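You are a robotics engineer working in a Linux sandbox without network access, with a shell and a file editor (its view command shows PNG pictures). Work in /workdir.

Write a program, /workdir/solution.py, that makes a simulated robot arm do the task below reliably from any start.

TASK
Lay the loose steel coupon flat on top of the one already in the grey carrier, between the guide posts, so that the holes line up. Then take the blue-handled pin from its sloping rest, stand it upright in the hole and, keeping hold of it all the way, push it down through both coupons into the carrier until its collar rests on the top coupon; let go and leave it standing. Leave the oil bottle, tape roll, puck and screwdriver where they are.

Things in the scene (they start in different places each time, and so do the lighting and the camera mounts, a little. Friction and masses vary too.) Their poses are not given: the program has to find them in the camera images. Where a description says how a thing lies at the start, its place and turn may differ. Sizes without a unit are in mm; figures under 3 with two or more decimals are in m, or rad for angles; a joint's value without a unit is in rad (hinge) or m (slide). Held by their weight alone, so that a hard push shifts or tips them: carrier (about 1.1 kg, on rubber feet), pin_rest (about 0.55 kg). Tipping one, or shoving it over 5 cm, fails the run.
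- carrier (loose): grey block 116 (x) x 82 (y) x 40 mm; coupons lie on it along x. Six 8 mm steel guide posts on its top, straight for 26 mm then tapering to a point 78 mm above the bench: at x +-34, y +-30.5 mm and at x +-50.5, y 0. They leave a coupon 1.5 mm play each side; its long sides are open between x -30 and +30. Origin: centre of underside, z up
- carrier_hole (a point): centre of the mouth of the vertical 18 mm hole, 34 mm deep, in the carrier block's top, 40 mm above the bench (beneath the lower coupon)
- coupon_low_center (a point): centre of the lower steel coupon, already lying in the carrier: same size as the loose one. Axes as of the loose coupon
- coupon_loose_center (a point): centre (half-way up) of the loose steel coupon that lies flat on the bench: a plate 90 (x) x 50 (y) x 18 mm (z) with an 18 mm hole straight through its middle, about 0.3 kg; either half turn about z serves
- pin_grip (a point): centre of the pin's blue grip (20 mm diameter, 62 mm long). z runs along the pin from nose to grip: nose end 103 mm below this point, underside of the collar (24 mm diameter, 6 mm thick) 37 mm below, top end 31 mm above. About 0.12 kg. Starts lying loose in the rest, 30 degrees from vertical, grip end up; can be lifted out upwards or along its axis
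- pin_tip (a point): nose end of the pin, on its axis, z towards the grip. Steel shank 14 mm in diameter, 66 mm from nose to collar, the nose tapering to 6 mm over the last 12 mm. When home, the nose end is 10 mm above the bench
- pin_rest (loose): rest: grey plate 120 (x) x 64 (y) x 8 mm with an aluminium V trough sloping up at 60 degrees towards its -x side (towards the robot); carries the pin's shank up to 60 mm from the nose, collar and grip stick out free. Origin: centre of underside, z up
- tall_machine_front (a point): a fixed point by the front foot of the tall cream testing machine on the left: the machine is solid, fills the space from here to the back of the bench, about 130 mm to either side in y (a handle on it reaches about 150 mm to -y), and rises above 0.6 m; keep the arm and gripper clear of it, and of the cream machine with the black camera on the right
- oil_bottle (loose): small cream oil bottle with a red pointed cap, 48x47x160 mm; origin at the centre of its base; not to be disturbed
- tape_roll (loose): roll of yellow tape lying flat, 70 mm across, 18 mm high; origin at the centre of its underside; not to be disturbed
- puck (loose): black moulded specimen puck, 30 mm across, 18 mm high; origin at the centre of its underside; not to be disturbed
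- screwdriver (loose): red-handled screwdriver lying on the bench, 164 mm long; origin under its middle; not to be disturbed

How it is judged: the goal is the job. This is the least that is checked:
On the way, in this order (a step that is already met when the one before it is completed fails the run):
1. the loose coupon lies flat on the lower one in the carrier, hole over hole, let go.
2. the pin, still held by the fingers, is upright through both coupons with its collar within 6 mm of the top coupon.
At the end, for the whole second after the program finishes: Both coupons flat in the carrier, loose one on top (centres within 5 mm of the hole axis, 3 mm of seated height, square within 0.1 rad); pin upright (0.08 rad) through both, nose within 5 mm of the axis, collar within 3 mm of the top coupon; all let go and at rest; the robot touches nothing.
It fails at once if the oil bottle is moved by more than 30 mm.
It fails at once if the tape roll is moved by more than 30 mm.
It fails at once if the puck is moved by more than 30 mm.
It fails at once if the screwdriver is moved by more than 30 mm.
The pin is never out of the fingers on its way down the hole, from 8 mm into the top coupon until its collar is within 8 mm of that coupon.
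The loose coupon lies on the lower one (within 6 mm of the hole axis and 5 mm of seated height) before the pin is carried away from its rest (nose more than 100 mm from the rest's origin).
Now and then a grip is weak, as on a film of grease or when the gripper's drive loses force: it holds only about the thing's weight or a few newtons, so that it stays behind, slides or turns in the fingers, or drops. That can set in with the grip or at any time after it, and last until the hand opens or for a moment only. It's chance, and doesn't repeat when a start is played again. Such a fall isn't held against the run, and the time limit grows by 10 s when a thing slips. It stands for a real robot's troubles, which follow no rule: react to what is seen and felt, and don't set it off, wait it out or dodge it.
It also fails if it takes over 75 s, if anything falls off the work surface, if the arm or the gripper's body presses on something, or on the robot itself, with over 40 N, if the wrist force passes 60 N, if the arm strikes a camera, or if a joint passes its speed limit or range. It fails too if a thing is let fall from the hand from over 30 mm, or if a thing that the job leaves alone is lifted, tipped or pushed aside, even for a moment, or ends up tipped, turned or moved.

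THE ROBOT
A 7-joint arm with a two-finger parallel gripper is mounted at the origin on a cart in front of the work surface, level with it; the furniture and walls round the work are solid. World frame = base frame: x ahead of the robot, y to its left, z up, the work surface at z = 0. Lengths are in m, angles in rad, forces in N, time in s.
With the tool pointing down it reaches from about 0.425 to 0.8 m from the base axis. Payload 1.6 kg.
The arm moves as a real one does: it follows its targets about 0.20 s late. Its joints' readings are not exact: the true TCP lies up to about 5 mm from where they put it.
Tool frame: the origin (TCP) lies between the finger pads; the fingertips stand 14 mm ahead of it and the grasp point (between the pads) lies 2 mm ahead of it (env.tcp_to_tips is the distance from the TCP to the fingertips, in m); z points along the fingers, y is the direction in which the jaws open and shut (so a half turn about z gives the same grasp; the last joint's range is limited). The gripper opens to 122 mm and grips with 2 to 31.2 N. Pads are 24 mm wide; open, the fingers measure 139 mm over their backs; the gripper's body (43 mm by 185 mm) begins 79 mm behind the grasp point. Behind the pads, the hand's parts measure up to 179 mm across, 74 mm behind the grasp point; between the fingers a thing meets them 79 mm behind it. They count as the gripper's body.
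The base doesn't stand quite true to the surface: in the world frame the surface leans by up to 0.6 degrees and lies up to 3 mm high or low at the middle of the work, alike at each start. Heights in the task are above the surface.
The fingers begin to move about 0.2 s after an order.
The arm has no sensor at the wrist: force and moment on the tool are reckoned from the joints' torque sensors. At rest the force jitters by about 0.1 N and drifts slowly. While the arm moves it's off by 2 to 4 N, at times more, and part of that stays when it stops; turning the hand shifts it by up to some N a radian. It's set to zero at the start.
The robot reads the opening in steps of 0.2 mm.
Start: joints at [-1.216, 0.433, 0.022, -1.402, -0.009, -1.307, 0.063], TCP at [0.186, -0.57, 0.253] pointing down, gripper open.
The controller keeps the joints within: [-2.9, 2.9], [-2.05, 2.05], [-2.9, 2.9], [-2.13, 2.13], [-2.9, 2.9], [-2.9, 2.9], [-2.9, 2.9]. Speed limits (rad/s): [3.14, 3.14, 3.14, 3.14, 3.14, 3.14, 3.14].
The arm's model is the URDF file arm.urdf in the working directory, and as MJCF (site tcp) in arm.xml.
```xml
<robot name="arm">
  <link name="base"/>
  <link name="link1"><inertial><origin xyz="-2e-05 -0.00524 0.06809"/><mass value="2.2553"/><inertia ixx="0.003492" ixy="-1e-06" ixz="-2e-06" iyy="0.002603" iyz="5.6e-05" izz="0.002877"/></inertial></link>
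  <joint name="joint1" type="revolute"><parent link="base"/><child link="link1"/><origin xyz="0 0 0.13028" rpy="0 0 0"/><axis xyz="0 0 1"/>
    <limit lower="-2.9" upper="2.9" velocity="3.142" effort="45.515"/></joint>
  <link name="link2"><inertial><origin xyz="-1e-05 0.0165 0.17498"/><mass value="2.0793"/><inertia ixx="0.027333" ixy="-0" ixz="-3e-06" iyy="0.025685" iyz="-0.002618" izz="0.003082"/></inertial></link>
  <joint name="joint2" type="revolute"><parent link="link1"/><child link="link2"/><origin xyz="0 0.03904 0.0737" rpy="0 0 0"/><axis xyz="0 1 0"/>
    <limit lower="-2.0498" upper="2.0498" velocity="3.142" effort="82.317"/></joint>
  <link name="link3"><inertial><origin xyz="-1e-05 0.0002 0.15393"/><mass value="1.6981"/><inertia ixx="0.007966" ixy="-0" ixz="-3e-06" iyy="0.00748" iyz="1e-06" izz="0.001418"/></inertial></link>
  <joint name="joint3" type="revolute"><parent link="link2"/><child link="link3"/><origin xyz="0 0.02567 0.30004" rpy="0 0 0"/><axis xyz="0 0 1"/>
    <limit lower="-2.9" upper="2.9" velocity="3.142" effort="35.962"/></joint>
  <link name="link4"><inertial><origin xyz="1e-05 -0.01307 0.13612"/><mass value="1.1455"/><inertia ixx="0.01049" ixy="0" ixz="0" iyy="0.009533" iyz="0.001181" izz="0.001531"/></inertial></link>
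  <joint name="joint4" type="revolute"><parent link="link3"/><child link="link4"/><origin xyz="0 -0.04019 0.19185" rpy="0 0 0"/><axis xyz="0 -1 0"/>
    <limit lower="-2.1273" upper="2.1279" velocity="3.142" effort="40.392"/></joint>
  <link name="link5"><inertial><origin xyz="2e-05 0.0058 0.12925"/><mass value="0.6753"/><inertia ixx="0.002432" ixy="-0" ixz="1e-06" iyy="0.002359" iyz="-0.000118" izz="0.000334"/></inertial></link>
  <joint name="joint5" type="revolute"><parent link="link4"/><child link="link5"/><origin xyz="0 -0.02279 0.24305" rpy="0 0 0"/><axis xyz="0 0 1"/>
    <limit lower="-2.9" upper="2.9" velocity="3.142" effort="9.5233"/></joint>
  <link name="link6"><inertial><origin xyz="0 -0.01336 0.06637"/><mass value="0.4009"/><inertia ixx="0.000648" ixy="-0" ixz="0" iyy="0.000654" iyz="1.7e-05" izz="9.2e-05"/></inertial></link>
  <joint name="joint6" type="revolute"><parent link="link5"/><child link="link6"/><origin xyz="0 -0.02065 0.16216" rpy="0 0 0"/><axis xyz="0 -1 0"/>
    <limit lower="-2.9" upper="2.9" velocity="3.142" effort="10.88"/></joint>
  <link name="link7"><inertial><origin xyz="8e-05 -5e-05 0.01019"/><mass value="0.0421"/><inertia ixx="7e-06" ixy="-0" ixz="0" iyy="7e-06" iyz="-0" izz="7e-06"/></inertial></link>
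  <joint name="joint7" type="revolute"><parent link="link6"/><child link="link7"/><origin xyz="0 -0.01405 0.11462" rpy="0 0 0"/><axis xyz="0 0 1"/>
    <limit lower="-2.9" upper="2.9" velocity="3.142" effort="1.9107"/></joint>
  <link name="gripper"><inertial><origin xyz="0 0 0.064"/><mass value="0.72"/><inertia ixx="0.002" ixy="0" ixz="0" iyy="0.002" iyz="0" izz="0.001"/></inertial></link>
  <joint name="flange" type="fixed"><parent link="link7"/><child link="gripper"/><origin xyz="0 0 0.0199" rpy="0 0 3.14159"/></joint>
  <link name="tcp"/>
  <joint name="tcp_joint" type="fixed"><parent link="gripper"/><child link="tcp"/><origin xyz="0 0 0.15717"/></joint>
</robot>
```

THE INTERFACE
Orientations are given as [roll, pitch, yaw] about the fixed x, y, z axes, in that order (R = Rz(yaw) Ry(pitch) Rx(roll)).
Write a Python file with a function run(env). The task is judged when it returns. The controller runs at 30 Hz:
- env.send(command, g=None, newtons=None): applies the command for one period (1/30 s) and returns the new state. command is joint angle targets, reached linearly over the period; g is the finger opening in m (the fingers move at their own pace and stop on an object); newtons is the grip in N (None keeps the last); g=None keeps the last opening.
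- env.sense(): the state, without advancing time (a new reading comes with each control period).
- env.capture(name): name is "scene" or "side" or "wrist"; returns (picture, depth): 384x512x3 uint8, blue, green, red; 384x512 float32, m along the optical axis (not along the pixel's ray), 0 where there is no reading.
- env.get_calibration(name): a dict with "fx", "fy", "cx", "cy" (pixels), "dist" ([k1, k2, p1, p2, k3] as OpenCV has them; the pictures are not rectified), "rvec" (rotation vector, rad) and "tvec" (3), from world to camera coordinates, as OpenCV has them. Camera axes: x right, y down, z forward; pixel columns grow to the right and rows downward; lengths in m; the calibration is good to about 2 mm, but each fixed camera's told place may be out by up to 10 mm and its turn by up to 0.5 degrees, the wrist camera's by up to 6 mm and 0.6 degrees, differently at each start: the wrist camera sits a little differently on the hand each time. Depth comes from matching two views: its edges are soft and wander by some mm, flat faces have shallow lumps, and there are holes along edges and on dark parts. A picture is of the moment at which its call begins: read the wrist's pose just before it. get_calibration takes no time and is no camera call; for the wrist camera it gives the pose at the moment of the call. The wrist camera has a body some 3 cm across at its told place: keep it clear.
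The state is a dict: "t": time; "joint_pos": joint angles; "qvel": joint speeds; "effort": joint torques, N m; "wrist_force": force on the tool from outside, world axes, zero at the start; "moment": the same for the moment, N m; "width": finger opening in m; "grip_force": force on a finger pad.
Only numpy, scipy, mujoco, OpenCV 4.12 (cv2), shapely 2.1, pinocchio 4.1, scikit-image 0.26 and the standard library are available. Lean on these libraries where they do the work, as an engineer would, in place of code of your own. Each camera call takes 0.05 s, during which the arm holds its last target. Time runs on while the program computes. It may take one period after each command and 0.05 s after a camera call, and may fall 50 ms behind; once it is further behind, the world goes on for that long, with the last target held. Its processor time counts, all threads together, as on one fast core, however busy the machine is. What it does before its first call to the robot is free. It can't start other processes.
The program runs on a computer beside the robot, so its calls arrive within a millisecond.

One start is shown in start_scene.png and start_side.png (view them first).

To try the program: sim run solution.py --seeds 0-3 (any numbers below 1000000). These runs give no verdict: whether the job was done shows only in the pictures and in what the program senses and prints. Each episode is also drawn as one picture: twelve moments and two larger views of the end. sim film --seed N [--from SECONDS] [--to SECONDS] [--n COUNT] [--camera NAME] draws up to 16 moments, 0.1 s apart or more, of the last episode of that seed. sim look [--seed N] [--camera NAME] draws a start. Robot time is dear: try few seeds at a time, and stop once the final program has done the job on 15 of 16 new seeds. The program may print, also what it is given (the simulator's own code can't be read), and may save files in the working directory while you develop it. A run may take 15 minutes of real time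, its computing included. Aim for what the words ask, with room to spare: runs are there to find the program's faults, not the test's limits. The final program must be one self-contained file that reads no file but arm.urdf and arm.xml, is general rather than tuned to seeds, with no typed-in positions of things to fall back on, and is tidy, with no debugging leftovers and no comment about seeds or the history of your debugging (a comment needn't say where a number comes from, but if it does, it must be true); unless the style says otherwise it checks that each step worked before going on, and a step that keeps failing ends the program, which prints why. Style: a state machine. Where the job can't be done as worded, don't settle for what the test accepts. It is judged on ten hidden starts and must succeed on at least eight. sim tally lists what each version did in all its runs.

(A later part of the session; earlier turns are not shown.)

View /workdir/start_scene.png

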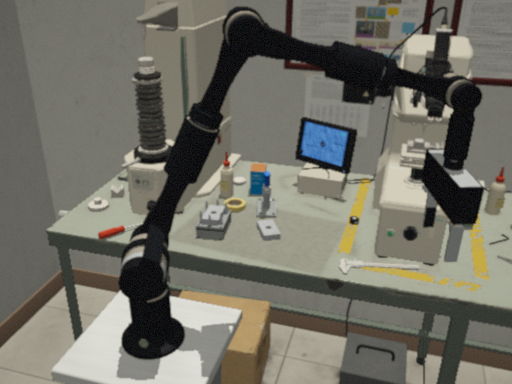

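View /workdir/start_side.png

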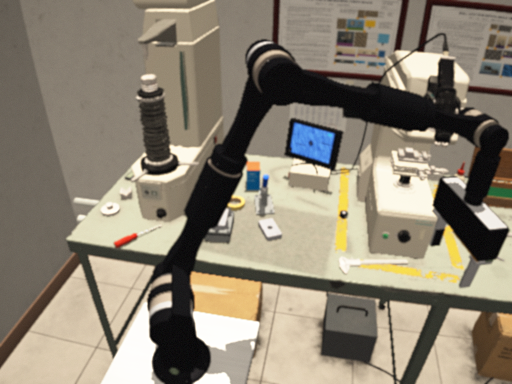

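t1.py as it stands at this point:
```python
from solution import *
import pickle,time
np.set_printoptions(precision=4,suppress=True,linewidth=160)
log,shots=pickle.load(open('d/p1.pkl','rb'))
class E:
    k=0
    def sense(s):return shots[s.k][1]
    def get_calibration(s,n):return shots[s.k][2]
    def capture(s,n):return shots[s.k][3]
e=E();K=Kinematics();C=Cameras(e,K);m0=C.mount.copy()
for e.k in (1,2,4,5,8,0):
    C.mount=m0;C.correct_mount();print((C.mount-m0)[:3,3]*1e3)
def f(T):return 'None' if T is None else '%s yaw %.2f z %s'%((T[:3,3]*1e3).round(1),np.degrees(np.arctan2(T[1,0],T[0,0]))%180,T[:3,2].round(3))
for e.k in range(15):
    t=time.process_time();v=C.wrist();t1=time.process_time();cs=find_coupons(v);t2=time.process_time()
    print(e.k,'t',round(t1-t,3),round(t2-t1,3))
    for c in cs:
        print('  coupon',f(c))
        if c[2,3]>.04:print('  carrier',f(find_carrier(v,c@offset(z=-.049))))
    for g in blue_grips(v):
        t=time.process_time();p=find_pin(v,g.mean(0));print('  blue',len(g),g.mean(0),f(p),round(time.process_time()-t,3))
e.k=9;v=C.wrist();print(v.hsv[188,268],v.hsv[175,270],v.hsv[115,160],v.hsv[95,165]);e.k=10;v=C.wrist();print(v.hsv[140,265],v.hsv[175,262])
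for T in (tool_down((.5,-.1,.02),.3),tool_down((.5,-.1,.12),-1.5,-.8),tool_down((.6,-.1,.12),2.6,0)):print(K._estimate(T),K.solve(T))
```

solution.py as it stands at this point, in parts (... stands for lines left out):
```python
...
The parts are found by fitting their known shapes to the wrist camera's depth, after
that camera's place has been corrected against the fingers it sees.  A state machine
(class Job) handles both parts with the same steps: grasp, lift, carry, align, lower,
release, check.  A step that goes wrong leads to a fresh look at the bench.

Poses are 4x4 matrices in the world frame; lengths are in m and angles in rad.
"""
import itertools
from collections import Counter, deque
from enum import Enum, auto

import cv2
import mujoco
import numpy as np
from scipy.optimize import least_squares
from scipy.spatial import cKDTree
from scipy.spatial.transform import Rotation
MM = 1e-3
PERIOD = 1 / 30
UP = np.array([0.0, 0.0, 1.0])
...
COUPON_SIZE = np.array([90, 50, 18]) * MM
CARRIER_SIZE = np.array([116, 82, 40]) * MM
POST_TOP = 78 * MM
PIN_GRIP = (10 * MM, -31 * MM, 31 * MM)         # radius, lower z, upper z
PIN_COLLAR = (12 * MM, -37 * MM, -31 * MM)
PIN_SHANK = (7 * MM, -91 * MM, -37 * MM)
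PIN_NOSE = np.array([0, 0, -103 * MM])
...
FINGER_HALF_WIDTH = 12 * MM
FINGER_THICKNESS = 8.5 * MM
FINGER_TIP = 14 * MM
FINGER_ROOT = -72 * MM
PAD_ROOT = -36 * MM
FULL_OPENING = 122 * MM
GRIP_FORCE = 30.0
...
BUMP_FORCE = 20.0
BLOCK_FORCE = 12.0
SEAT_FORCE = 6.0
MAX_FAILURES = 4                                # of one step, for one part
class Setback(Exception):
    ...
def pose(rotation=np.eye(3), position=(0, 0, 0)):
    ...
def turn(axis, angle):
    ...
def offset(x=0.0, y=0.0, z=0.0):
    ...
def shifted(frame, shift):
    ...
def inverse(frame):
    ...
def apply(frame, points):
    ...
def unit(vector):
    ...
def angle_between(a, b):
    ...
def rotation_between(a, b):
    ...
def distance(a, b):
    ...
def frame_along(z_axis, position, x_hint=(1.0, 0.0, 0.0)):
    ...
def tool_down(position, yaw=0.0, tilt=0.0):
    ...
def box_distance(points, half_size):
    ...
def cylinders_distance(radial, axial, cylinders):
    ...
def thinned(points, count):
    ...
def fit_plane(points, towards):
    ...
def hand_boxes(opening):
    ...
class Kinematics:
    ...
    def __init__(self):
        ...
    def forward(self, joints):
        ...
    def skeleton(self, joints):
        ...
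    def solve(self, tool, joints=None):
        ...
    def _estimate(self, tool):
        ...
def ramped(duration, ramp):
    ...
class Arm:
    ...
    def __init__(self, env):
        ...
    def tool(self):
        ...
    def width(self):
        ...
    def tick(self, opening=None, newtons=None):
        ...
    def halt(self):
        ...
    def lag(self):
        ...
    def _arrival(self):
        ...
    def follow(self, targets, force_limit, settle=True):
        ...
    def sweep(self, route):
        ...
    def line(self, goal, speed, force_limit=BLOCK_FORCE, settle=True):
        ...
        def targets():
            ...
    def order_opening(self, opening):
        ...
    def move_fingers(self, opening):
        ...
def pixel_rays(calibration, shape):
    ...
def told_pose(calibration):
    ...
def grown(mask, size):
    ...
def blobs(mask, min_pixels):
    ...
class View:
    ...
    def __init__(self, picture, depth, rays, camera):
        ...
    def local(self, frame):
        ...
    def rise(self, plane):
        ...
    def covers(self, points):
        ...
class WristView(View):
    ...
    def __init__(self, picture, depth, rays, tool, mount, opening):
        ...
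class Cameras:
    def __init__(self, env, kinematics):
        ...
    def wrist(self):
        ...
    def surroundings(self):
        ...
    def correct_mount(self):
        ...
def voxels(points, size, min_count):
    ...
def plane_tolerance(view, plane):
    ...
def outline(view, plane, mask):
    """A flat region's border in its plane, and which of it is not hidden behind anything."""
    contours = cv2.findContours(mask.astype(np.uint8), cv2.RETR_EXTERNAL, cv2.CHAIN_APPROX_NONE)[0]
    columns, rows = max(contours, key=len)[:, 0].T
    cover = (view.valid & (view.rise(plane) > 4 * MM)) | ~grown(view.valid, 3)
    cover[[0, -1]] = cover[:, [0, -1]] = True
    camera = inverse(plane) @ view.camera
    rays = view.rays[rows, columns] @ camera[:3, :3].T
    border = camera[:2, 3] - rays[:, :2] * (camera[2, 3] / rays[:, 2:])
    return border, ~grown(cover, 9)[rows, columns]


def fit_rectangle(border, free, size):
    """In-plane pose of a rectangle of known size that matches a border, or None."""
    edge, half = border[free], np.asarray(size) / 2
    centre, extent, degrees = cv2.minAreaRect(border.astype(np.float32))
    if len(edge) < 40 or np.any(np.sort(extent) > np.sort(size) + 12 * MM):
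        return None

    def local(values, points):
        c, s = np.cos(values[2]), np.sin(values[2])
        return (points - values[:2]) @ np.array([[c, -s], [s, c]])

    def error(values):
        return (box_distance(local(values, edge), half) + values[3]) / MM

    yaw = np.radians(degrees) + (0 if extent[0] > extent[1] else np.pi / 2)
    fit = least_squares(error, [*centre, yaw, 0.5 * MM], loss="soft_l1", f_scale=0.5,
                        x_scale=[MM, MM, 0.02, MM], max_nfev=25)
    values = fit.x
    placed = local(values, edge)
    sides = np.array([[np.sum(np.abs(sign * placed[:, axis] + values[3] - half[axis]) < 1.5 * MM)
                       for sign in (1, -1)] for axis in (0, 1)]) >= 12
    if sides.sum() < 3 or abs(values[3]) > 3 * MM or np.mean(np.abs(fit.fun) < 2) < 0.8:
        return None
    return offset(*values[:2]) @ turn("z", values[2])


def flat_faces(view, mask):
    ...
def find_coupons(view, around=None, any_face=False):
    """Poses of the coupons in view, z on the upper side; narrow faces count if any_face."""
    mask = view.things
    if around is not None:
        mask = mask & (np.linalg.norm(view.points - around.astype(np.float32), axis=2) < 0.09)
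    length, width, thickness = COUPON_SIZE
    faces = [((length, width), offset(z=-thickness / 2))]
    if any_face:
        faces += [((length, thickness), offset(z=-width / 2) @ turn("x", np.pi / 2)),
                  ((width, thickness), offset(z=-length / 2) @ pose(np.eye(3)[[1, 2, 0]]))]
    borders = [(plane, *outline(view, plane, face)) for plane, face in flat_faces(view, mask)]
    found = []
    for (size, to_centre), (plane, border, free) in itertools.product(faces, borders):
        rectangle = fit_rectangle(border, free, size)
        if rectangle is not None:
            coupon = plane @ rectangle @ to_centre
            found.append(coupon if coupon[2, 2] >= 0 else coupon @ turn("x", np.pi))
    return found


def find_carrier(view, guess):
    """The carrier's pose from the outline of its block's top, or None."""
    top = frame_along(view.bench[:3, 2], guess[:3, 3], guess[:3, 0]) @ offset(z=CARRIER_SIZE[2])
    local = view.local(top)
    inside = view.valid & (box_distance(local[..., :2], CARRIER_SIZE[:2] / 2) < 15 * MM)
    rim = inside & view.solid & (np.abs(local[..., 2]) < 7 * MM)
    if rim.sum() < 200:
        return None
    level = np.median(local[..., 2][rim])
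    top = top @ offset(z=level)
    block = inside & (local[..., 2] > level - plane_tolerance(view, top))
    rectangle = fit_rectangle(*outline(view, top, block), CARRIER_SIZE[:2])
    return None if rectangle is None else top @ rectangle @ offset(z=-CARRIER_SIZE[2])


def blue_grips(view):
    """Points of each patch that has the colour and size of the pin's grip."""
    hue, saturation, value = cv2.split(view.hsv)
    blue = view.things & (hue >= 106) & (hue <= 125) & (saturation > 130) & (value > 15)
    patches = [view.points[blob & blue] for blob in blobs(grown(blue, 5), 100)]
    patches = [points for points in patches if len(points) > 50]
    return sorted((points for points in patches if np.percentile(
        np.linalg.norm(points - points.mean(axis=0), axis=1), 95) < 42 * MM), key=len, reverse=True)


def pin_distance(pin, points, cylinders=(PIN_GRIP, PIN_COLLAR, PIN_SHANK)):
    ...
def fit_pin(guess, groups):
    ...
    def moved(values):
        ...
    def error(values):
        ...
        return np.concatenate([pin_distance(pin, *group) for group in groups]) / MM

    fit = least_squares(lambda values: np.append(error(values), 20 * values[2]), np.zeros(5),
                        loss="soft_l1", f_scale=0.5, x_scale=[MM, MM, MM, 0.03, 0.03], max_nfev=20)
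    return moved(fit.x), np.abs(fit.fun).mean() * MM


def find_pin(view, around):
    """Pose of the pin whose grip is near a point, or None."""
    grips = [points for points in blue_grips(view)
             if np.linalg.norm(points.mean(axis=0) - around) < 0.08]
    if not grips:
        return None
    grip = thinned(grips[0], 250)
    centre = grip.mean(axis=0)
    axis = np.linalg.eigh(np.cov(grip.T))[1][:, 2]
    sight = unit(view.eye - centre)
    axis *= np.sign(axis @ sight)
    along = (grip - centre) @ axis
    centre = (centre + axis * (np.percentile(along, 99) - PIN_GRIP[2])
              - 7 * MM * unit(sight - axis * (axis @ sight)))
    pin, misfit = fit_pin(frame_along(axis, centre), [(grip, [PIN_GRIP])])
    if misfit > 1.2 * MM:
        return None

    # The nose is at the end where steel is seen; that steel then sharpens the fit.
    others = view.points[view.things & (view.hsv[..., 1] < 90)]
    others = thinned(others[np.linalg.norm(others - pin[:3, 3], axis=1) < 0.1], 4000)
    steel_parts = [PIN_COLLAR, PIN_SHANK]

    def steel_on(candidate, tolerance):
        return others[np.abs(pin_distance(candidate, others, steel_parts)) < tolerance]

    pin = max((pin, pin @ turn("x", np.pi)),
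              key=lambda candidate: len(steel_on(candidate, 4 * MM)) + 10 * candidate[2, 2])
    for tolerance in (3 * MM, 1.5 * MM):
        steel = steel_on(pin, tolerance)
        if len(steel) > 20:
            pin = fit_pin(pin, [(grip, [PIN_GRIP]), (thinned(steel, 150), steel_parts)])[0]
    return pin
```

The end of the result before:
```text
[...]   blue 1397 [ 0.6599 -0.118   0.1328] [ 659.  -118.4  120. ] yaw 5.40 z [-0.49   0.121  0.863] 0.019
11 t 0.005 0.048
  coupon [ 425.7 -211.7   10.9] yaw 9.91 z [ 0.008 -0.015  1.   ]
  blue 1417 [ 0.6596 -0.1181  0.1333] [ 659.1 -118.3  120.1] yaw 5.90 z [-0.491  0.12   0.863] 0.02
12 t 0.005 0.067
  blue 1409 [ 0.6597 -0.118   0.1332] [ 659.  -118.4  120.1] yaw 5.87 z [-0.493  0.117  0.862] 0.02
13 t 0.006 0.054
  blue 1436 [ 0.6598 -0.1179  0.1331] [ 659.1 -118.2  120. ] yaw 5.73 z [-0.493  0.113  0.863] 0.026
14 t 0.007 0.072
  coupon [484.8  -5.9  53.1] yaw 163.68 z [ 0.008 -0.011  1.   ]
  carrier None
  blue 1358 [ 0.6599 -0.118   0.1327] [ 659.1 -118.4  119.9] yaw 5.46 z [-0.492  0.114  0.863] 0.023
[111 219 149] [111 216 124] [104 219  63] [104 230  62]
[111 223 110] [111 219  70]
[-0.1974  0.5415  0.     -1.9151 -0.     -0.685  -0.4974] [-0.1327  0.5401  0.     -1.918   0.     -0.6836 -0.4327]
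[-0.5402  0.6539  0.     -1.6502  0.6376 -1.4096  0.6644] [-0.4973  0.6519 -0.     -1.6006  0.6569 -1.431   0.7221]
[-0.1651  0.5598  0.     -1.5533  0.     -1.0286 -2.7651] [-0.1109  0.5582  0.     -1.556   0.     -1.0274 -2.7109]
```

```bash
cd /workdir; python - <<'E'
s=open('solution.py').read()
s=s.replace('''    edge, half = border[free], np.asarray(size) / 2
    centre, extent, degrees = cv2.minAreaRect(border.astype(np.float32))
    if len(edge) < 40 or np.any(np.sort(extent) > np.sort(size) + 12 * MM):
        return None
''','''    if len(edge) < 40:
        return None
    half = np.asarray(size) / 2
    centre, extent, degrees = cv2.minAreaRect(edge.astype(np.float32))
    if np.any(np.sort(extent) > np.sort(size) + 12 * MM):
        return None
''')
s=s.replace('def fit_rectangle(border, free, size):','def fit_rectangle(edge, size):').replace('that matches a border, or None','that matches edge points, or None')
s=s.replace('''"""A flat region's border in its plane, and which of it is not hidden behind anything."""''','''"""Points, in its plane, of a flat region's border where nothing stands in front of it."""''')
s=s.replace("return border, ~grown(cover, 9)[rows, columns]","return border[~grown(cover, 9)[rows, columns]]")
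s=s.replace("borders = [(plane, *outline(view, plane, face))","borders = [(plane, outline(view, plane, face))").replace("(plane, border, free) in","(plane, border) in").replace("fit_rectangle(border, free, size)","fit_rectangle(border, size)").replace("fit_rectangle(*outline(","fit_rectangle(outline(")
s=s.replace("hue >= 106","hue >= 107")
a=s.index("def find_pin(");b=s.index("    # The nose is at the end where")
s=s[:a]+'''def fit_grip(view, grip):
    """Pose of the cylinder through a blue patch, either end up, or None."""
    centre = grip.mean(axis=0)
    sight = unit(view.eye - centre)
    longest = np.linalg.eigh(np.cov(grip.T))[1][:, 2]
    fits = []
    for axis in (longest * np.sign(longest @ sight), sight):        # side-on, end-on
        along = np.percentile((grip - centre) @ axis, 99) - PIN_GRIP[2]
        guess = centre + along * axis - 7 * MM * (sight - axis * (axis @ sight))
        fits.append(fit_pin(frame_along(axis, guess), [(grip, [PIN_GRIP])]))
    pin, misfit = min(fits, key=lambda fit: fit[1])
    return pin if misfit < 1.2 * MM else None


def find_pin(view, around=None):
    """Pose of the pin, if its grip is in view (and near a given point), or None."""
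    for points in blue_grips(view):
        if around is None or np.linalg.norm(points.mean(axis=0) - around) < 0.08:
            grip = thinned(points, 250)
            pin = fit_grip(view, grip)
            if pin is not None:
                break
    else:
        return None

'''+s[b:]
s+='''

# ---------------------------------------------------------------- the two parts

class Coupon:
    """How the loose coupon is found, gripped and put in its place."""

    name = "coupon"
    hover = 45 * MM                 # above its seat, when carried there
    entry = 25 * MM                 # above its seat, just clear of the posts
    shape = np.array(list(itertools.product(*(
        np.linspace(-size / 2, size / 2, count) for size, count in zip(COUPON_SIZE, (9, 5, 2))))))

    @staticmethod
    def distance_to(coupon, points):
        return box_distance(apply(inverse(coupon), points), COUPON_SIZE / 2)

    @staticmethod
    def find(view, guess):
        """The coupon near a guess, with its axes' signs as in the guess, or None."""
        for any_face in (False, True):
            found = [coupon for coupon in find_coupons(view, guess[:3, 3], any_face)
                     if distance(coupon, guess) < 16 * MM]
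            if found:
                coupon = min(found, key=lambda candidate: distance(candidate, guess))
                return min((coupon, *(coupon @ turn(axis, np.pi) for axis in "xyz")),
                           key=lambda option: np.linalg.norm(rotation_between(option, guess)))
        return None

    @staticmethod
    def grasps(coupon):
        """(tool pose in the coupon's frame, width held), the best first."""
        options = []
        for across, spin, tilt, along, depth in itertools.product(
                (False, True), (0, np.pi), np.radians([0, 12, -12, 25, -25, 45, -45, 65, -65]),
                (0, 10 * MM, -10 * MM), (0, 5 * MM)):
            # The lowest corner of the fingertips stays 3.5 mm above the coupon's underside.
            corner = FINGER_TIP * np.cos(tilt) + FINGER_HALF_WIDTH * abs(np.sin(tilt))
            height = corner + 3.5 * MM + depth - COUPON_SIZE[2] / 2
            tool = (turn("z", spin + across * np.pi / 2)
                    @ tool_down((along, 0, min(height, 10 * MM + depth)), 0, tilt))
            in_world = coupon @ tool
            inward = in_world[:2, 0] @ unit(coupon[:2, 3]) < 0
            lean = angle_between(in_world[:3, 2], -UP)
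            cost = 3 * across + abs(tilt) + lean + 0.7 * inward + 40 * abs(along) + 100 * depth
            if lean < 1.0:
                options.append((cost, tool, COUPON_SIZE[0 if across else 1]))
        return [option[1:] for option in sorted(options, key=lambda option: option[0])]

    @staticmethod
    def way_out(coupon):
        return 25 * MM * UP

    @staticmethod
    def seats(carrier, in_hand):
        """The coupon's poses in the carrier, if the hand can put it there as it is held."""
        if abs(in_hand[1, 1]) < 0.9:            # the fingers must be on the open, long sides
            return []
        seat = carrier @ offset(z=CARRIER_SIZE[2] + 1.5 * COUPON_SIZE[2])
        flip = turn("x", np.pi if in_hand[2, 2] > 0 else 0)
        return [seat @ turn("z", spin) @ flip for spin in (0, np.pi)]

    @staticmethod
    def lay_downs(spot, bearing, in_hand):
        """Poses flat on the bench from which it is easily picked up again."""
        flip = turn("x", np.pi if in_hand[2, 2] > 0 else 0)
        return [offset(*spot) @ offset(z=COUPON_SIZE[2] / 2) @ turn("z", bearing + spin) @ flip
                for spin in np.radians([0, 180, 45, -45, 135, -135])]

    @staticmethod
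    def error(coupon, seat):
        """How far off its seat it is: sideways, upwards and in angle."""
        x, y, z = coupon[:3, 3] - seat[:3, 3]
        skew = min(angle_between(coupon[:3, 0], sign * seat[:3, 0]) for sign in (1, -1))
        tilt = min(angle_between(coupon[:3, 2], sign * seat[:3, 2]) for sign in (1, -1))
        return np.hypot(x, y), z, max(skew, tilt)


class Pin:
    """How the pin is found, gripped and put in its place."""

    name = "pin"
    hover = 110 * MM                # above its seat, when carried there
    entry = 73 * MM                 # above its seat, the nose just clear of the top coupon
    shape = np.array([(radius * np.cos(angle), radius * np.sin(angle), z)
                      for radius, z in np.array([(3, -103), (7, -90), (7, -75), (7, -60), (12, -37),
                                                 (10, -15), (10, 8), (10, 31)]) * MM
                      for angle in np.arange(6) * np.pi / 3])

    @staticmethod
    def distance_to(pin, points):
        return pin_distance(pin, points, [PIN_GRIP, PIN_COLLAR, (PIN_SHANK[0], PIN_NOSE[2], 0)])

    @staticmethod
    def find(view, guess):
        """The pin near a guess, turned about its axis as the guess is, or None."""
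        pin = find_pin(view, guess[:3, 3])
        return None if pin is None else frame_along(pin[:3, 2], pin[:3, 3], guess[:3, 0])

    @staticmethod
    def grasps(pin):
        """(tool pose in the pin's frame, width held), the best first."""
        # Rolls about the pin are counted from where the jaws are level.
        outward = np.append(unit(pin[:2, 3]), 0)
        level = inverse(pin) @ frame_along(pin[:3, 2], pin[:3, 3],
                                           UP if pin[2, 2] < 0.96 else outward)
        options = []
        for roll, slant, (along, back) in itertools.product(
                np.radians([0, 25, -25, 60, -60, 90, -90, 155, -155, 180]),
                np.radians([0, 20, -20, 45, -45, 60, -60, 90, -90]),
                np.array([(-8, 0), (4, 0), (-8, 7), (4, 7), (-4, 14), (10, 14)]) * MM):
            # With a positive slant the nose points to the camera's side of the fingers.
            tool = level @ tool_down((0, 0, along), roll, -slant) @ offset(z=-back)
            lean = angle_between((pin @ tool)[:3, 2], -UP)
            jaw_slope = abs((pin @ tool)[2, 1])
            on_pads = back * abs(np.sin(slant)) < 12.5 * MM
            cost = (abs(slant) * (1.5 if slant > 0 else 1.8) + 0.5 * lean + jaw_slope
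                    + 0.1 * abs(roll) + 10 * along + 20 * back)
            if lean < 0.9 and on_pads:
                options.append((cost, tool, 2 * PIN_GRIP[0]))
        return [option[1:] for option in sorted(options, key=lambda option: option[0])]

    @staticmethod
    def way_out(pin):
        """Along its axis out of the rest or the hole; straight up if it is lying."""
        if pin[2, 2] < 0.8:
            return 35 * MM * UP
        nose_height = apply(pin, PIN_NOSE)[2]
        return pin[:3, 2] * max(20 * MM, (0.115 - nose_height) / pin[2, 2]) + 4 * MM * UP

    @staticmethod
    def seats(carrier, in_hand):
        """The pin's poses in the hole, if the camera can see it in as it is held."""
        if angle_between(-in_hand[:3, 2], UP) > np.radians(68):
            return []
        seat = carrier @ offset(z=CARRIER_SIZE[2] + 2 * COUPON_SIZE[2] - PIN_COLLAR[1])
        return [seat @ turn("z", spin) for spin in np.arange(16) * np.pi / 8]

    @staticmethod
    def lay_downs(spot, bearing, in_hand):
        """Poses lying on the bench, the nose towards the robot or to one side."""
        hand_side = frame_along(in_hand[:3, 2], in_hand[:3, 3], -UP)
        return [frame_along(turn("z", bearing + spin)[:3, 0], spot + PIN_COLLAR[0] * UP, UP)
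                @ inverse(hand_side) @ in_hand for spin in np.radians([0, 35, -35, 70, -70])]

    @staticmethod
    def error(pin, seat):
        """How far off its seat it is: sideways at the nose, upwards and in angle."""
        x, y, z = apply(inverse(seat), apply(pin, PIN_NOSE)) - PIN_NOSE
        return np.hypot(x, y), z, angle_between(pin[:3, 2], seat[:3, 2])


def is_seated(part, where, seat):
    sideways, height, angle = part.error(where, seat)
    return sideways < 4.5 * MM and abs(height) < 2.5 * MM and angle < 0.075


# ---------------------------------------------------------------- planning

class Planner:
    """Checks poses and routes against a point cloud of what stands on the bench."""

    def __init__(self, kinematics, mount, bench, points):
        self.kinematics, self.bench, self.points = kinematics, bench, points
        self.camera_box = (mount[:3, 3] - (0.015, 0, 0), np.array([0.033, 0.018, 0.018]))
        self.tree = cKDTree(points)

    def without(self, part, where):
        keep = part.distance_to(where, self.points) > 6 * MM
        planner = copy.copy(self)
        planner.points = self.points[keep]
        planner.tree = cKDTree(planner.points)
        return planner

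    def hand_is_clear(self, tool, opening, margin=1.5 * MM):
        """The margin is the fingers'; the gripper's body and the camera get 8 mm more."""
        over_bench = inverse(self.bench) @ tool
        near = self.tree.query_ball_point(apply(tool, np.array([0.0, 0.0, -0.08])), 0.16)
        local = apply(inverse(tool), self.points[near])
        for (centre, half), extra in zip(hand_boxes(opening) + [self.camera_box], (0, 0, 8, 8)):
            lowest = apply(over_bench, centre)[2] - np.abs(over_bench[2, :3]) @ half
            gap = box_distance(local - centre, half).min(initial=lowest + MM)
            if gap < margin + extra * MM:
                return False
        return True

    def arm_is_clear(self, joints):
        links = self.kinematics.skeleton(joints)
        gaps = self.tree.query(links, distance_upper_bound=0.1)[0]
        return gaps.min() > 0.06 and links[:, 2].min() > 0.08

    def reach(self, tools, opening):
        """Joints for the first of a run of nearby tool poses, if all are clear and in reach."""
        if not all(self.hand_is_clear(tool, opening) for tool in tools):
            return None
        first = self.kinematics.solve(tools[0])
        if first is None:
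            return None
        for tool in tools:
            joints = self.kinematics.solve(tool, first)
            if joints is None or abs(joints[5]) < 0.2 or not self.arm_is_clear(joints):
                return None
        return first

    def route(self, start, goal, opening, load=None):
        """Joint positions leading to the goal, as low as is clear; load is in the tool frame."""
        def raised(joints, height):
            tool = self.kinematics.forward(joints)
            if tool[2, 3] > height - 10 * MM:
                return joints
            return self.kinematics.solve(shifted(tool, (height - tool[2, 3]) * UP), joints)

        def is_clear(joints):
            tool = self.kinematics.forward(joints)
            if load is not None and self.tree.query(apply(tool, load))[0].min() < 10 * MM:
                return False
            return self.hand_is_clear(tool, opening, 6 * MM) and self.arm_is_clear(joints)

        ends = [self.kinematics.forward(joints)[2, 3] for joints in (start, goal)]
        lowest = min(ends) if load is None else max(ends)
        for height in lowest + np.array([0, 0.03, 0.06, 0.1, 0.15, 0.2, 0.25]):
            first, last = raised(start, height), raised(goal, height)
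            if first is None or last is None:
                continue
            if all(is_clear(joints) for joints in np.linspace(first, last, 18)[1:-1]):
                return [first] * (first is not start) + [last] * (last is not goal) + [goal]
        raise Setback("there is no clear way for the arm")

    def free_spots(self, near):
        """Points on the bench with the most room round them, within easy reach."""
        spots = np.array([(radius * np.cos(bearing), radius * np.sin(bearing), 0)
                          for radius in (0.5, 0.53, 0.56, 0.59)
                          for bearing in np.arange(-0.55, 0.2, 0.06)])
        spots[:, 2] -= apply(inverse(self.bench), spots)[:, 2]
        room = cKDTree(self.points[self.points[:, 2] < 0.25, :2]).query(spots[:, :2])[0]
        score = np.minimum(room, 0.13) - 0.1 * np.linalg.norm(spots - near, axis=1)
        return spots[np.argsort(-score)[:4]]


# ---------------------------------------------------------------- the state machine

class State(Enum):
    START = auto()
    SURVEY = auto()
    MEASURE_CARRIER = auto()
    LOCATE_PIN = auto()
    APPROACH = auto()
    GRASP = auto()
    LIFT = auto()
    CARRY = auto()
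    ALIGN = auto()
    LOWER = auto()
    RELEASE = auto()
    CHECK = auto()
    LAY_DOWN = auto()
    RECOVER = auto()
    DONE = auto()
    FAILED = auto()


class Job:
    """Each state is the method of the same name, which returns the next state."""

    SURVEY_POSES = [tool_down((reach, -0.1, 0.27), 0.0, 0.25) for reach in (0.40, 0.54)]
    STAND_OFF = 45 * MM             # of the tool before a grasp
    JAW_GAP = 11 * MM               # between each open finger and the part

    def __init__(self, env):
        self.arm = Arm(env)
        self.kinematics = self.arm.kinematics
        self.cameras = Cameras(env, self.kinematics)
        self.failures = Counter()
        self.surroundings = None    # points of the machines round the work
        self.planner = None
        self.carrier = None         # pose
        self.stack = None           # the carrier's pose as the top coupon's hole gives it
        self.pin_seen_at = None     # point
        self.part = Coupon          # the part being worked on ...
        self.where = None           # ... its pose when last seen lying free,
        self.grasp_choice = None    # the tool's pose in its frame and the width to be held,
        self.in_hand = None         # its pose in the tool frame, while it is held,
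        self.seat = None            # and the pose it is to be given

    def run(self):
        state = State.START
        while state not in (State.DONE, State.FAILED):
            try:
                state = getattr(self, state.name.lower())()
            except Setback as setback:
                state = self.note_failure(state, setback, State.RECOVER)
        if state is State.DONE:
            print("Done: the coupons are stacked and the pin is home.")

    def note_failure(self, state, reason, then):
        """Report a failed step; go on as asked unless it has failed too often."""
        self.failures[self.part, state] += 1
        print(f"{self.arm.state['t']:.1f} s, {state.name} ({self.part.name}): {reason}")
        if state is State.START or self.failures[self.part, state] >= MAX_FAILURES:
            print(f"Giving up at step {state.name}: {reason}")
            return State.FAILED
        return then

    # -- helpers

    def travel(self, joints, opening=None):
        """Go to a joint position by a clear route, setting the fingers on the way."""
        load = None if self.in_hand is None else apply(self.in_hand, self.part.shape)
        route = self.planner.route(self.arm.target, joints, max(opening or 0, self.arm.width), load)
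        if opening is not None:
            self.arm.order_opening(opening)
        self.arm.sweep(route)

    def look_down_on(self, point, yaw, height):
        """View from a hand pointing down, the camera as nearly over a point as can be."""
        for rise, share in itertools.product((0, 0.04, 0.08), (1.0, 0.5, 0.0)):
            tool = tool_down(point + (height + rise) * UP, yaw)
            tool = tool @ offset(x=-share * self.cameras.mount[0, 3])
            joints = self.planner.reach([tool, shifted(tool, -15 * MM * UP)], FULL_OPENING)
            if joints is not None:
                self.travel(joints, FULL_OPENING)
                return self.cameras.wrist()
        raise Setback("the camera cannot be brought over the spot")

    def carrier_yaw(self):
        """Direction of the carrier's length that points away from the robot."""
        along = self.carrier[:2, 0] * np.sign(self.carrier[:2, 0] @ self.carrier[:2, 3])
        return np.arctan2(along[1], along[0])

    def stack_under(self, view):
        """The carrier's pose as given by a coupon seated on top in it, or None."""
        seat = Coupon.seats(self.carrier, turn("x", np.pi))[0]
        for coupon in find_coupons(view, seat[:3, 3]):
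            sideways, height, angle = Coupon.error(coupon, seat)
            if sideways < 8 * MM and abs(height) < 6 * MM and angle < 0.07:
                level = frame_along(view.bench[:3, 2], coupon[:3, 3], self.carrier[:3, 0])
                return level @ inverse(seat) @ self.carrier
        return None

    def measure_in_hand(self):
        """Look at the held part; returns the view and how far the part has moved in the hand."""
        for _ in range(2):
            view = self.cameras.wrist()
            where = self.part.find(view, view.tool @ self.in_hand)
            if where is not None:
                before, self.in_hand = self.in_hand, inverse(view.tool) @ where
                moves = apply(self.in_hand, self.part.shape) - apply(before, self.part.shape)
                return view, np.linalg.norm(moves, axis=1).max()
        raise Setback("it is not seen in the fingers")

    def choose_goal(self, goals, in_hand, width, rise, joints_now):
        """(goal, joints `rise` above it) for the goal the hand can serve most easily, or None."""
        options = []
        for goal in goals:
            tool = goal @ inverse(in_hand)
            joints = self.planner.reach([shifted(tool, height * UP) for height in (rise, 6 * MM)],
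                                        width + 2 * self.JAW_GAP)
            if joints is not None:
                options.append((np.linalg.norm(joints - joints_now) + abs(joints[6]), goal, joints))
        return min(options, key=lambda option: option[0])[1:] if options else None

    def choose_seat(self, in_hand, width, joints_now):
        seats = self.part.seats(self.stack if self.part is Pin else self.carrier, in_hand)
        return self.choose_goal(seats, in_hand, width, self.part.hover, joints_now)

    def choose_lay_down(self, in_hand, width, joints_now):
        for spot in self.planner.free_spots(self.where[:3, 3]):
            goals = self.part.lay_downs(spot, np.arctan2(spot[1], spot[0]), in_hand)
            choice = self.choose_goal(goals, in_hand, width, 40 * MM, joints_now)
            if choice is not None:
                return choice
        return None

    def choose_grasp(self):
        """The best grasp that lets the part be seated; failing that, laid down elsewhere."""
        possible = []
        for grasp, width in self.part.grasps(self.where):
            tool = self.where @ grasp
            tools = [tool @ offset(z=-back * self.STAND_OFF) for back in (1, 0.5, 0)]
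            joints = self.planner.reach(tools + [shifted(tool, self.part.way_out(self.where))],
                                        width + 2 * self.JAW_GAP)
            if joints is not None:
                if self.choose_seat(inverse(grasp), width, joints):
                    return grasp, width, joints
                possible.append((grasp, width, joints))
        for grasp, width, joints in possible:
            if self.choose_lay_down(inverse(grasp), width, joints):
                return grasp, width, joints
        if possible:
            return possible[0]
        raise Setback("there is no way to grip it where it lies")

    def let_go(self):
        """Open the fingers a little and draw them straight back."""
        opening = max(self.arm.width, self.grasp_choice[1]) + 2 * self.JAW_GAP
        self.in_hand = None
        self.arm.move_fingers(opening)
        if not self.arm.line(self.arm.tool @ offset(z=-self.STAND_OFF - 15 * MM), 0.15, BUMP_FORCE):
            raise Setback("the fingers caught on something")

    # -- states

    def start(self):
        """Draw the hand in, swing it over the work and correct the wrist camera."""
        self.surroundings = self.cameras.surroundings()
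        self.planner = Planner(self.kinematics, self.cameras.mount, np.eye(4), self.surroundings)
        goal = self.SURVEY_POSES[0]
        bearing = self.arm.target[0] + 0.25 - np.arctan2(goal[1, 3], goal[0, 3])
        drawn_in = self.kinematics.solve(turn("z", bearing) @ goal)
        self.arm.sweep([drawn_in, self.kinematics.solve(goal)])
        self.cameras.correct_mount()
        return State.SURVEY

    def survey(self):
        """Look over the whole work, and carry on from however things are found."""
        views = []
        for tool in self.SURVEY_POSES:
            self.travel(self.kinematics.solve(tool), FULL_OPENING)
            views.append(self.cameras.wrist())
        seen = np.any([view.covers(self.surroundings) for view in views], axis=0)
        points = voxels(np.vstack([view.points[view.things] for view in views]), 3 * MM, 1)
        self.planner = Planner(self.kinematics, self.cameras.mount, views[0].bench,
                               np.vstack([points, self.surroundings[~seen]]))

        pins = [pin for pin in map(find_pin, views[::-1]) if pin is not None]
        if pins:
            self.pin_seen_at = pins[0][:3, 3]
        coupons = [coupon for view in views for coupon in find_coupons(view)]
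        lower_height = CARRIER_SIZE[2] + COUPON_SIZE[2] / 2
        lower = [coupon for coupon in coupons if coupon[2, 2] > 0.995 and
                 abs(apply(inverse(views[0].bench), coupon[:3, 3])[2] - lower_height) < 5 * MM]
        if lower:
            self.carrier = lower[0] @ offset(z=-lower_height)
        if self.carrier is None:
            raise Setback("the carrier is not seen")

        stacks = [stack for stack in map(self.stack_under, views) if stack is not None]
        if stacks:
            self.part, self.stack = Pin, stacks[0]
            return State.LOCATE_PIN
        if self.part is Pin:
            raise Setback("the top coupon is no longer seen in the carrier")
        self.where = self.loose_among(coupons)
        if self.where is None:
            self.where = self.loose_among(
                [coupon for view in views for coupon in find_coupons(view, any_face=True)])
        return State.MEASURE_CARRIER

    def loose_among(self, coupons):
        """The first of some coupon poses that is not the lower coupon's, or None."""
        lower = self.carrier @ offset(z=CARRIER_SIZE[2] + COUPON_SIZE[2] / 2)
        return next((coupon for coupon in coupons if distance(coupon, lower) > 12 * MM), None)

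    def measure_carrier(self):
        """Measure the carrier from close by, with the hand turned as it will be to load it."""
        view = self.look_down_on(self.carrier[:3, 3], self.carrier_yaw(), 0.14)
        carrier = find_carrier(view, self.carrier)
        if carrier is None:
            raise Setback("the carrier's outline is not seen")
        self.carrier = carrier
        if self.where is None:
            self.where = self.loose_among(find_coupons(view, any_face=True))
        if self.where is None:
            raise Setback("the loose coupon is not seen")
        return State.APPROACH

    def locate_pin(self):
        """Measure the pin from a little beyond it, where its side is seen."""
        if self.pin_seen_at is None:
            raise Setback("the pin is not seen")
        point = self.pin_seen_at
        bearing = np.arctan2(point[1], point[0])
        view = self.look_down_on(point + 0.05 * turn("z", bearing)[:3, 0], bearing, 0.1)
        self.where = find_pin(view, point)
        if self.where is None:
            raise Setback("the pin is not seen from close by")
        return State.APPROACH

    def approach(self):
        """Choose a grasp and bring the open fingers to just short of it."""
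        everything, self.planner = self.planner, self.planner.without(self.part, self.where)
        grasp, width, joints = self.choose_grasp()
        self.grasp_choice = grasp, width
        opening = width + 2 * self.JAW_GAP
        route = everything.route(self.arm.target, joints, max(opening, self.arm.width))
        self.arm.order_opening(opening)
        self.arm.sweep(route)
        return State.GRASP

    def grasp(self):
        """Take a last look, move in and close the fingers."""
        grasp, width = self.grasp_choice
        where = self.part.find(self.cameras.wrist(), self.where)
        if where is None or np.linalg.norm(rotation_between(where, self.where)) > 0.25:
            raise Setback("it is not where it was seen")
        self.where = where
        tool = where @ grasp
        if not (self.arm.line(tool @ offset(z=-0.6 * self.STAND_OFF), 0.1, settle=False)
                and self.arm.line(tool, 0.06)):
            raise Setback("the fingers were stopped on the way in")
        self.arm.move_fingers(0.0)
        if abs(self.arm.width - width) > 4 * MM:
            raise Setback(f"the fingers closed to {self.arm.width / MM:.0f} mm")
        self.arm.held_width = self.arm.width
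        self.in_hand = inverse(grasp)
        self.measure_in_hand()
        return State.LIFT

    def lift(self):
        """Lift it free and see that it came along; if not, put it back and grip afresh."""
        start = self.arm.tool
        if not self.arm.line(shifted(start, self.part.way_out(self.where)), 0.1, BUMP_FORCE):
            raise Setback("it is caught")
        slid = self.measure_in_hand()[1]
        if slid < 6 * MM:
            return State.CARRY
        raise Setback(f"it slid {slid / MM:.0f} mm in the fingers")

    def carry(self):
        choice = self.choose_seat(self.in_hand, self.arm.width, self.arm.target)
        if choice is None:
            return State.LAY_DOWN
        self.seat, joints = choice
        self.travel(joints)
        return State.ALIGN

    def align(self):
        """Steer the part, as it is seen in the hand, to just above its way in."""
        for _ in range(4):
            view, slid = self.measure_in_hand()
            if self.part is Pin:
                stack = self.stack_under(view)
                if stack is not None:
                    self.seat, self.stack = stack @ inverse(self.stack) @ self.seat, stack
            entry = shifted(self.seat, self.part.entry * self.stack_axis())
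            sideways, height, angle = self.part.error(view.tool @ self.in_hand, entry)
            if sideways < 1.2 * MM and abs(height) < 3 * MM and angle < 0.025:
                return State.LOWER
            if slid > 10 * MM and not self.choose_goal([self.seat], self.in_hand, self.arm.width,
                                                       self.part.entry, self.arm.target):
                return self.note_failure(State.ALIGN, "it has turned in the fingers", State.CARRY)
            if not self.arm.line(entry @ inverse(self.in_hand), 0.08):
                raise Setback("it touched something above the carrier")
        raise Setback("it keeps moving in the fingers")

    def stack_axis(self):
        return (self.stack if self.part is Pin else self.carrier)[:3, 2]

    def lower(self):
        """Go down until it is felt to land, and see that it has landed on its seat."""
        axis = self.stack_axis()
        for _ in range(3):
            tool = self.seat @ inverse(self.in_hand)
            if distance(self.arm.tool, tool) > 8 * MM:
                free = self.arm.line(shifted(tool, 4 * MM * axis), 0.035, settle=False)
            else:
                free = True
            if free:
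                free = self.arm.line(shifted(tool, -2.5 * MM * axis), 0.008, SEAT_FORCE)
            view, _ = self.measure_in_hand()
            where = view.tool @ self.in_hand
            if is_seated(self.part, where, self.seat):
                return State.RELEASE
            if not free:
                break
        height = self.part.error(where, self.seat)[1]
        self.arm.line(shifted(self.arm.tool, (self.part.entry - height) * axis), 0.08, BUMP_FORCE)
        return self.note_failure(State.LOWER, f"it stopped {height / MM:.0f} mm short", State.ALIGN)

    def release(self):
        self.let_go()
        return State.CHECK

    def check(self):
        """See that the part, let go, sits as it should."""
        view = self.cameras.wrist()
        where = self.part.find(view, self.seat)
        if where is None or not is_seated(self.part, where, self.seat):
            raise Setback("it is not seen seated")
        if self.part is Pin:
            return State.DONE
        self.part, self.stack = Pin, self.stack_under(view)
        if self.stack is None:
            raise Setback("the top coupon is not seen in the carrier")
        return State.LOCATE_PIN

    def lay_down(self):
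        """It cannot be seated as it is held: lay it on a free spot, to be gripped anew."""
        choice = self.choose_lay_down(self.in_hand, self.arm.width, self.arm.target)
        if choice is None:
            raise Setback("it can be neither seated nor laid flat as it is held")
        self.travel(choice[1])
        return self.note_failure(State.LAY_DOWN, "it needs another grip", State.RECOVER)

    def recover(self):
        """Set down whatever is still in the fingers, then draw back for a new survey."""
        if self.grasp_choice is not None:
            if self.arm.held_width is not None:
                self.set_down()
            self.let_go()
            self.grasp_choice = None
        return State.SURVEY

    def set_down(self):
        """Lower the held part until it is felt to rest on something."""
        tool = self.arm.tool
        way = unit(self.where[:3, 3] - (tool @ inverse(self.grasp_choice[0]))[:3, 3])
        self.arm.line(shifted(tool, -(tool[2, 3] - 0.02) * UP), 0.03, SEAT_FORCE)


def run(env):
    Job(env).run()
'''
s=s.replace("import itertools\n","import copy\nimport itertools\n")
open('solution.py','w').write(s)
E
python t1.py
```

```text
[ 2.9128 -1.2663  0.9411]
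[ 2.9114 -1.2819  0.8144]
[ 2.956  -1.1696  0.9708]
[ 2.8239 -1.2238  0.8402]
[ 2.779  -1.2368  0.8283]
[ 2.87   -1.1996  0.9608]
0 t 0.007 0.063
  coupon [484.5  -4.7  52.2] yaw 162.73 z [ 0.007 -0.011  1.   ]
  carrier [484.2  -4.3   3.4] yaw 163.01 z [ 0.007 -0.01   1.   ]
  coupon [ 424.8 -210.9   10. ] yaw 10.49 z [ 0.006 -0.015  1.   ]
  blue 386 [ 0.6453 -0.114   0.1466] [ 658.7 -117.2  119. ] yaw 3.52 z [-0.494  0.141  0.858] 0.025
1 t 0.006 0.051
  coupon [484.5  -4.9  52.2] yaw 163.08 z [ 0.006 -0.009  1.   ]
  carrier [484.2  -4.4   3.3] yaw 163.15 z [ 0.007 -0.01   1.   ]
  coupon [ 424.6 -211.    10.1] yaw 10.55 z [ 0.006 -0.01   1.   ]
  blue 361 [ 0.6452 -0.1141  0.1462] [ 659.  -116.6  118.7] yaw 3.47 z [-0.504  0.111  0.856] 0.031
2 t 0.006 0.054
  coupon [ 423.5 -211.9   10.6] yaw 10.32 z [ 0.007 -0.012  1.   ]
3 t 0.007 0.035
  coupon [ 424.  -212.3   10.7] yaw 10.39 z [ 0.009 -0.01   1.   ]
4 t 0.007 0.053
  coupon [484.5  -5.1  52.3] yaw 163.53 z [ 0.006 -0.009  1.   ]
  carrier [484.1  -4.7   3.4] yaw 163.11 z [ 0.007 -0.011  1.   ]
  coupon [ 424.4 -211.     9.9] yaw 10.23 z [ 0.006 -0.016  1.   ]
5 t 0.006 0.08
  coupon [ 425.4 -211.2    9.2] yaw 10.55 z [ 0.002 -0.01   1.   ]
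  coupon [485.3  -5.3  51.6] yaw 163.38 z [ 0.    -0.013  1.   ]
  carrier None
6 t 0.008 0.067
  coupon [485.1  -5.6  51.7] yaw 163.59 z [ 0.004 -0.012  1.   ]
  carrier None
7 t 0.007 0.062
  coupon [484.6  -5.   51.6] yaw 163.21 z [ 0.009 -0.011  1.   ]
  carrier None
8 t 0.008 0.088
  blue 414 [ 0.646  -0.1149  0.1469] [ 660.1 -117.3  119.7] yaw 2.70 z [-0.48   0.135  0.867] 0.03
9 t 0.007 0.079
  blue 690 [ 0.6463 -0.1154  0.1468] [ 659.8 -118.3  119.6] yaw 2.72 z [-0.499  0.126  0.857] 0.03
10 t 0.007 0.069
  coupon [485.1  -5.7  53.1] yaw 164.20 z [ 0.008 -0.006  1.   ]
  carrier None
  coupon [ 425.7 -211.4   10.9] yaw 10.09 z [ 0.003 -0.015  1.   ]
  blue 1397 [ 0.6599 -0.118   0.1328] [ 659.  -118.4  120. ] yaw 5.40 z [-0.49   0.121  0.863] 0.033
11 t 0.006 0.063
  coupon [ 425.7 -211.7   10.9] yaw 9.91 z [ 0.008 -0.015  1.   ]
  blue 1417 [ 0.6596 -0.1181  0.1333] [ 659.1 -118.3  120.1] yaw 5.90 z [-0.491  0.12   0.863] 0.029
12 t 0.006 0.081
  blue 1409 [ 0.6597 -0.118   0.1332] [ 659.  -118.4  120.1] yaw 5.87 z [-0.493  0.117  0.862] 0.032
13 t 0.007 0.063
  blue 1436 [ 0.6598 -0.1179  0.1331] [ 659.1 -118.2  120. ] yaw 5.73 z [-0.493  0.113  0.863] 0.033
14 t 0.007 0.077
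  coupon [484.8  -5.9  53.1] yaw 163.68 z [ 0.008 -0.011  1.   ]
  carrier [486.1  -5.    4.3] yaw 163.05 z [ 0.006 -0.01   1.   ]
  blue 1358 [ 0.6599 -0.118   0.1327] [ 659.1 -118.4  119.9] yaw 5.46 z [-0.492  0.114  0.863] 0.031
[111 219 149] [111 216 124] [104 219  63] [104 230  62]
[111 223 110] [111 219  70]
[-0.1974  0.5415  0.     -1.9151 -0.     -0.685  -0.4974] [-0.1327  0.5401  0.     -1.918   0.     -0.6836 -0.4327]
[-0.5402  0.6539  0.     -1.6502  0.6376 -1.4096  0.6644] [-0.4973  0.6519 -0.     -1.6006  0.6569 -1.431   0.7221]
[-0.1651  0.5598  0.     -1.5533  0.     -1.0286 -2.7651] [-0.1109  0.5582  0.     -1.556   0.     -1.0274 -2.7109]
```

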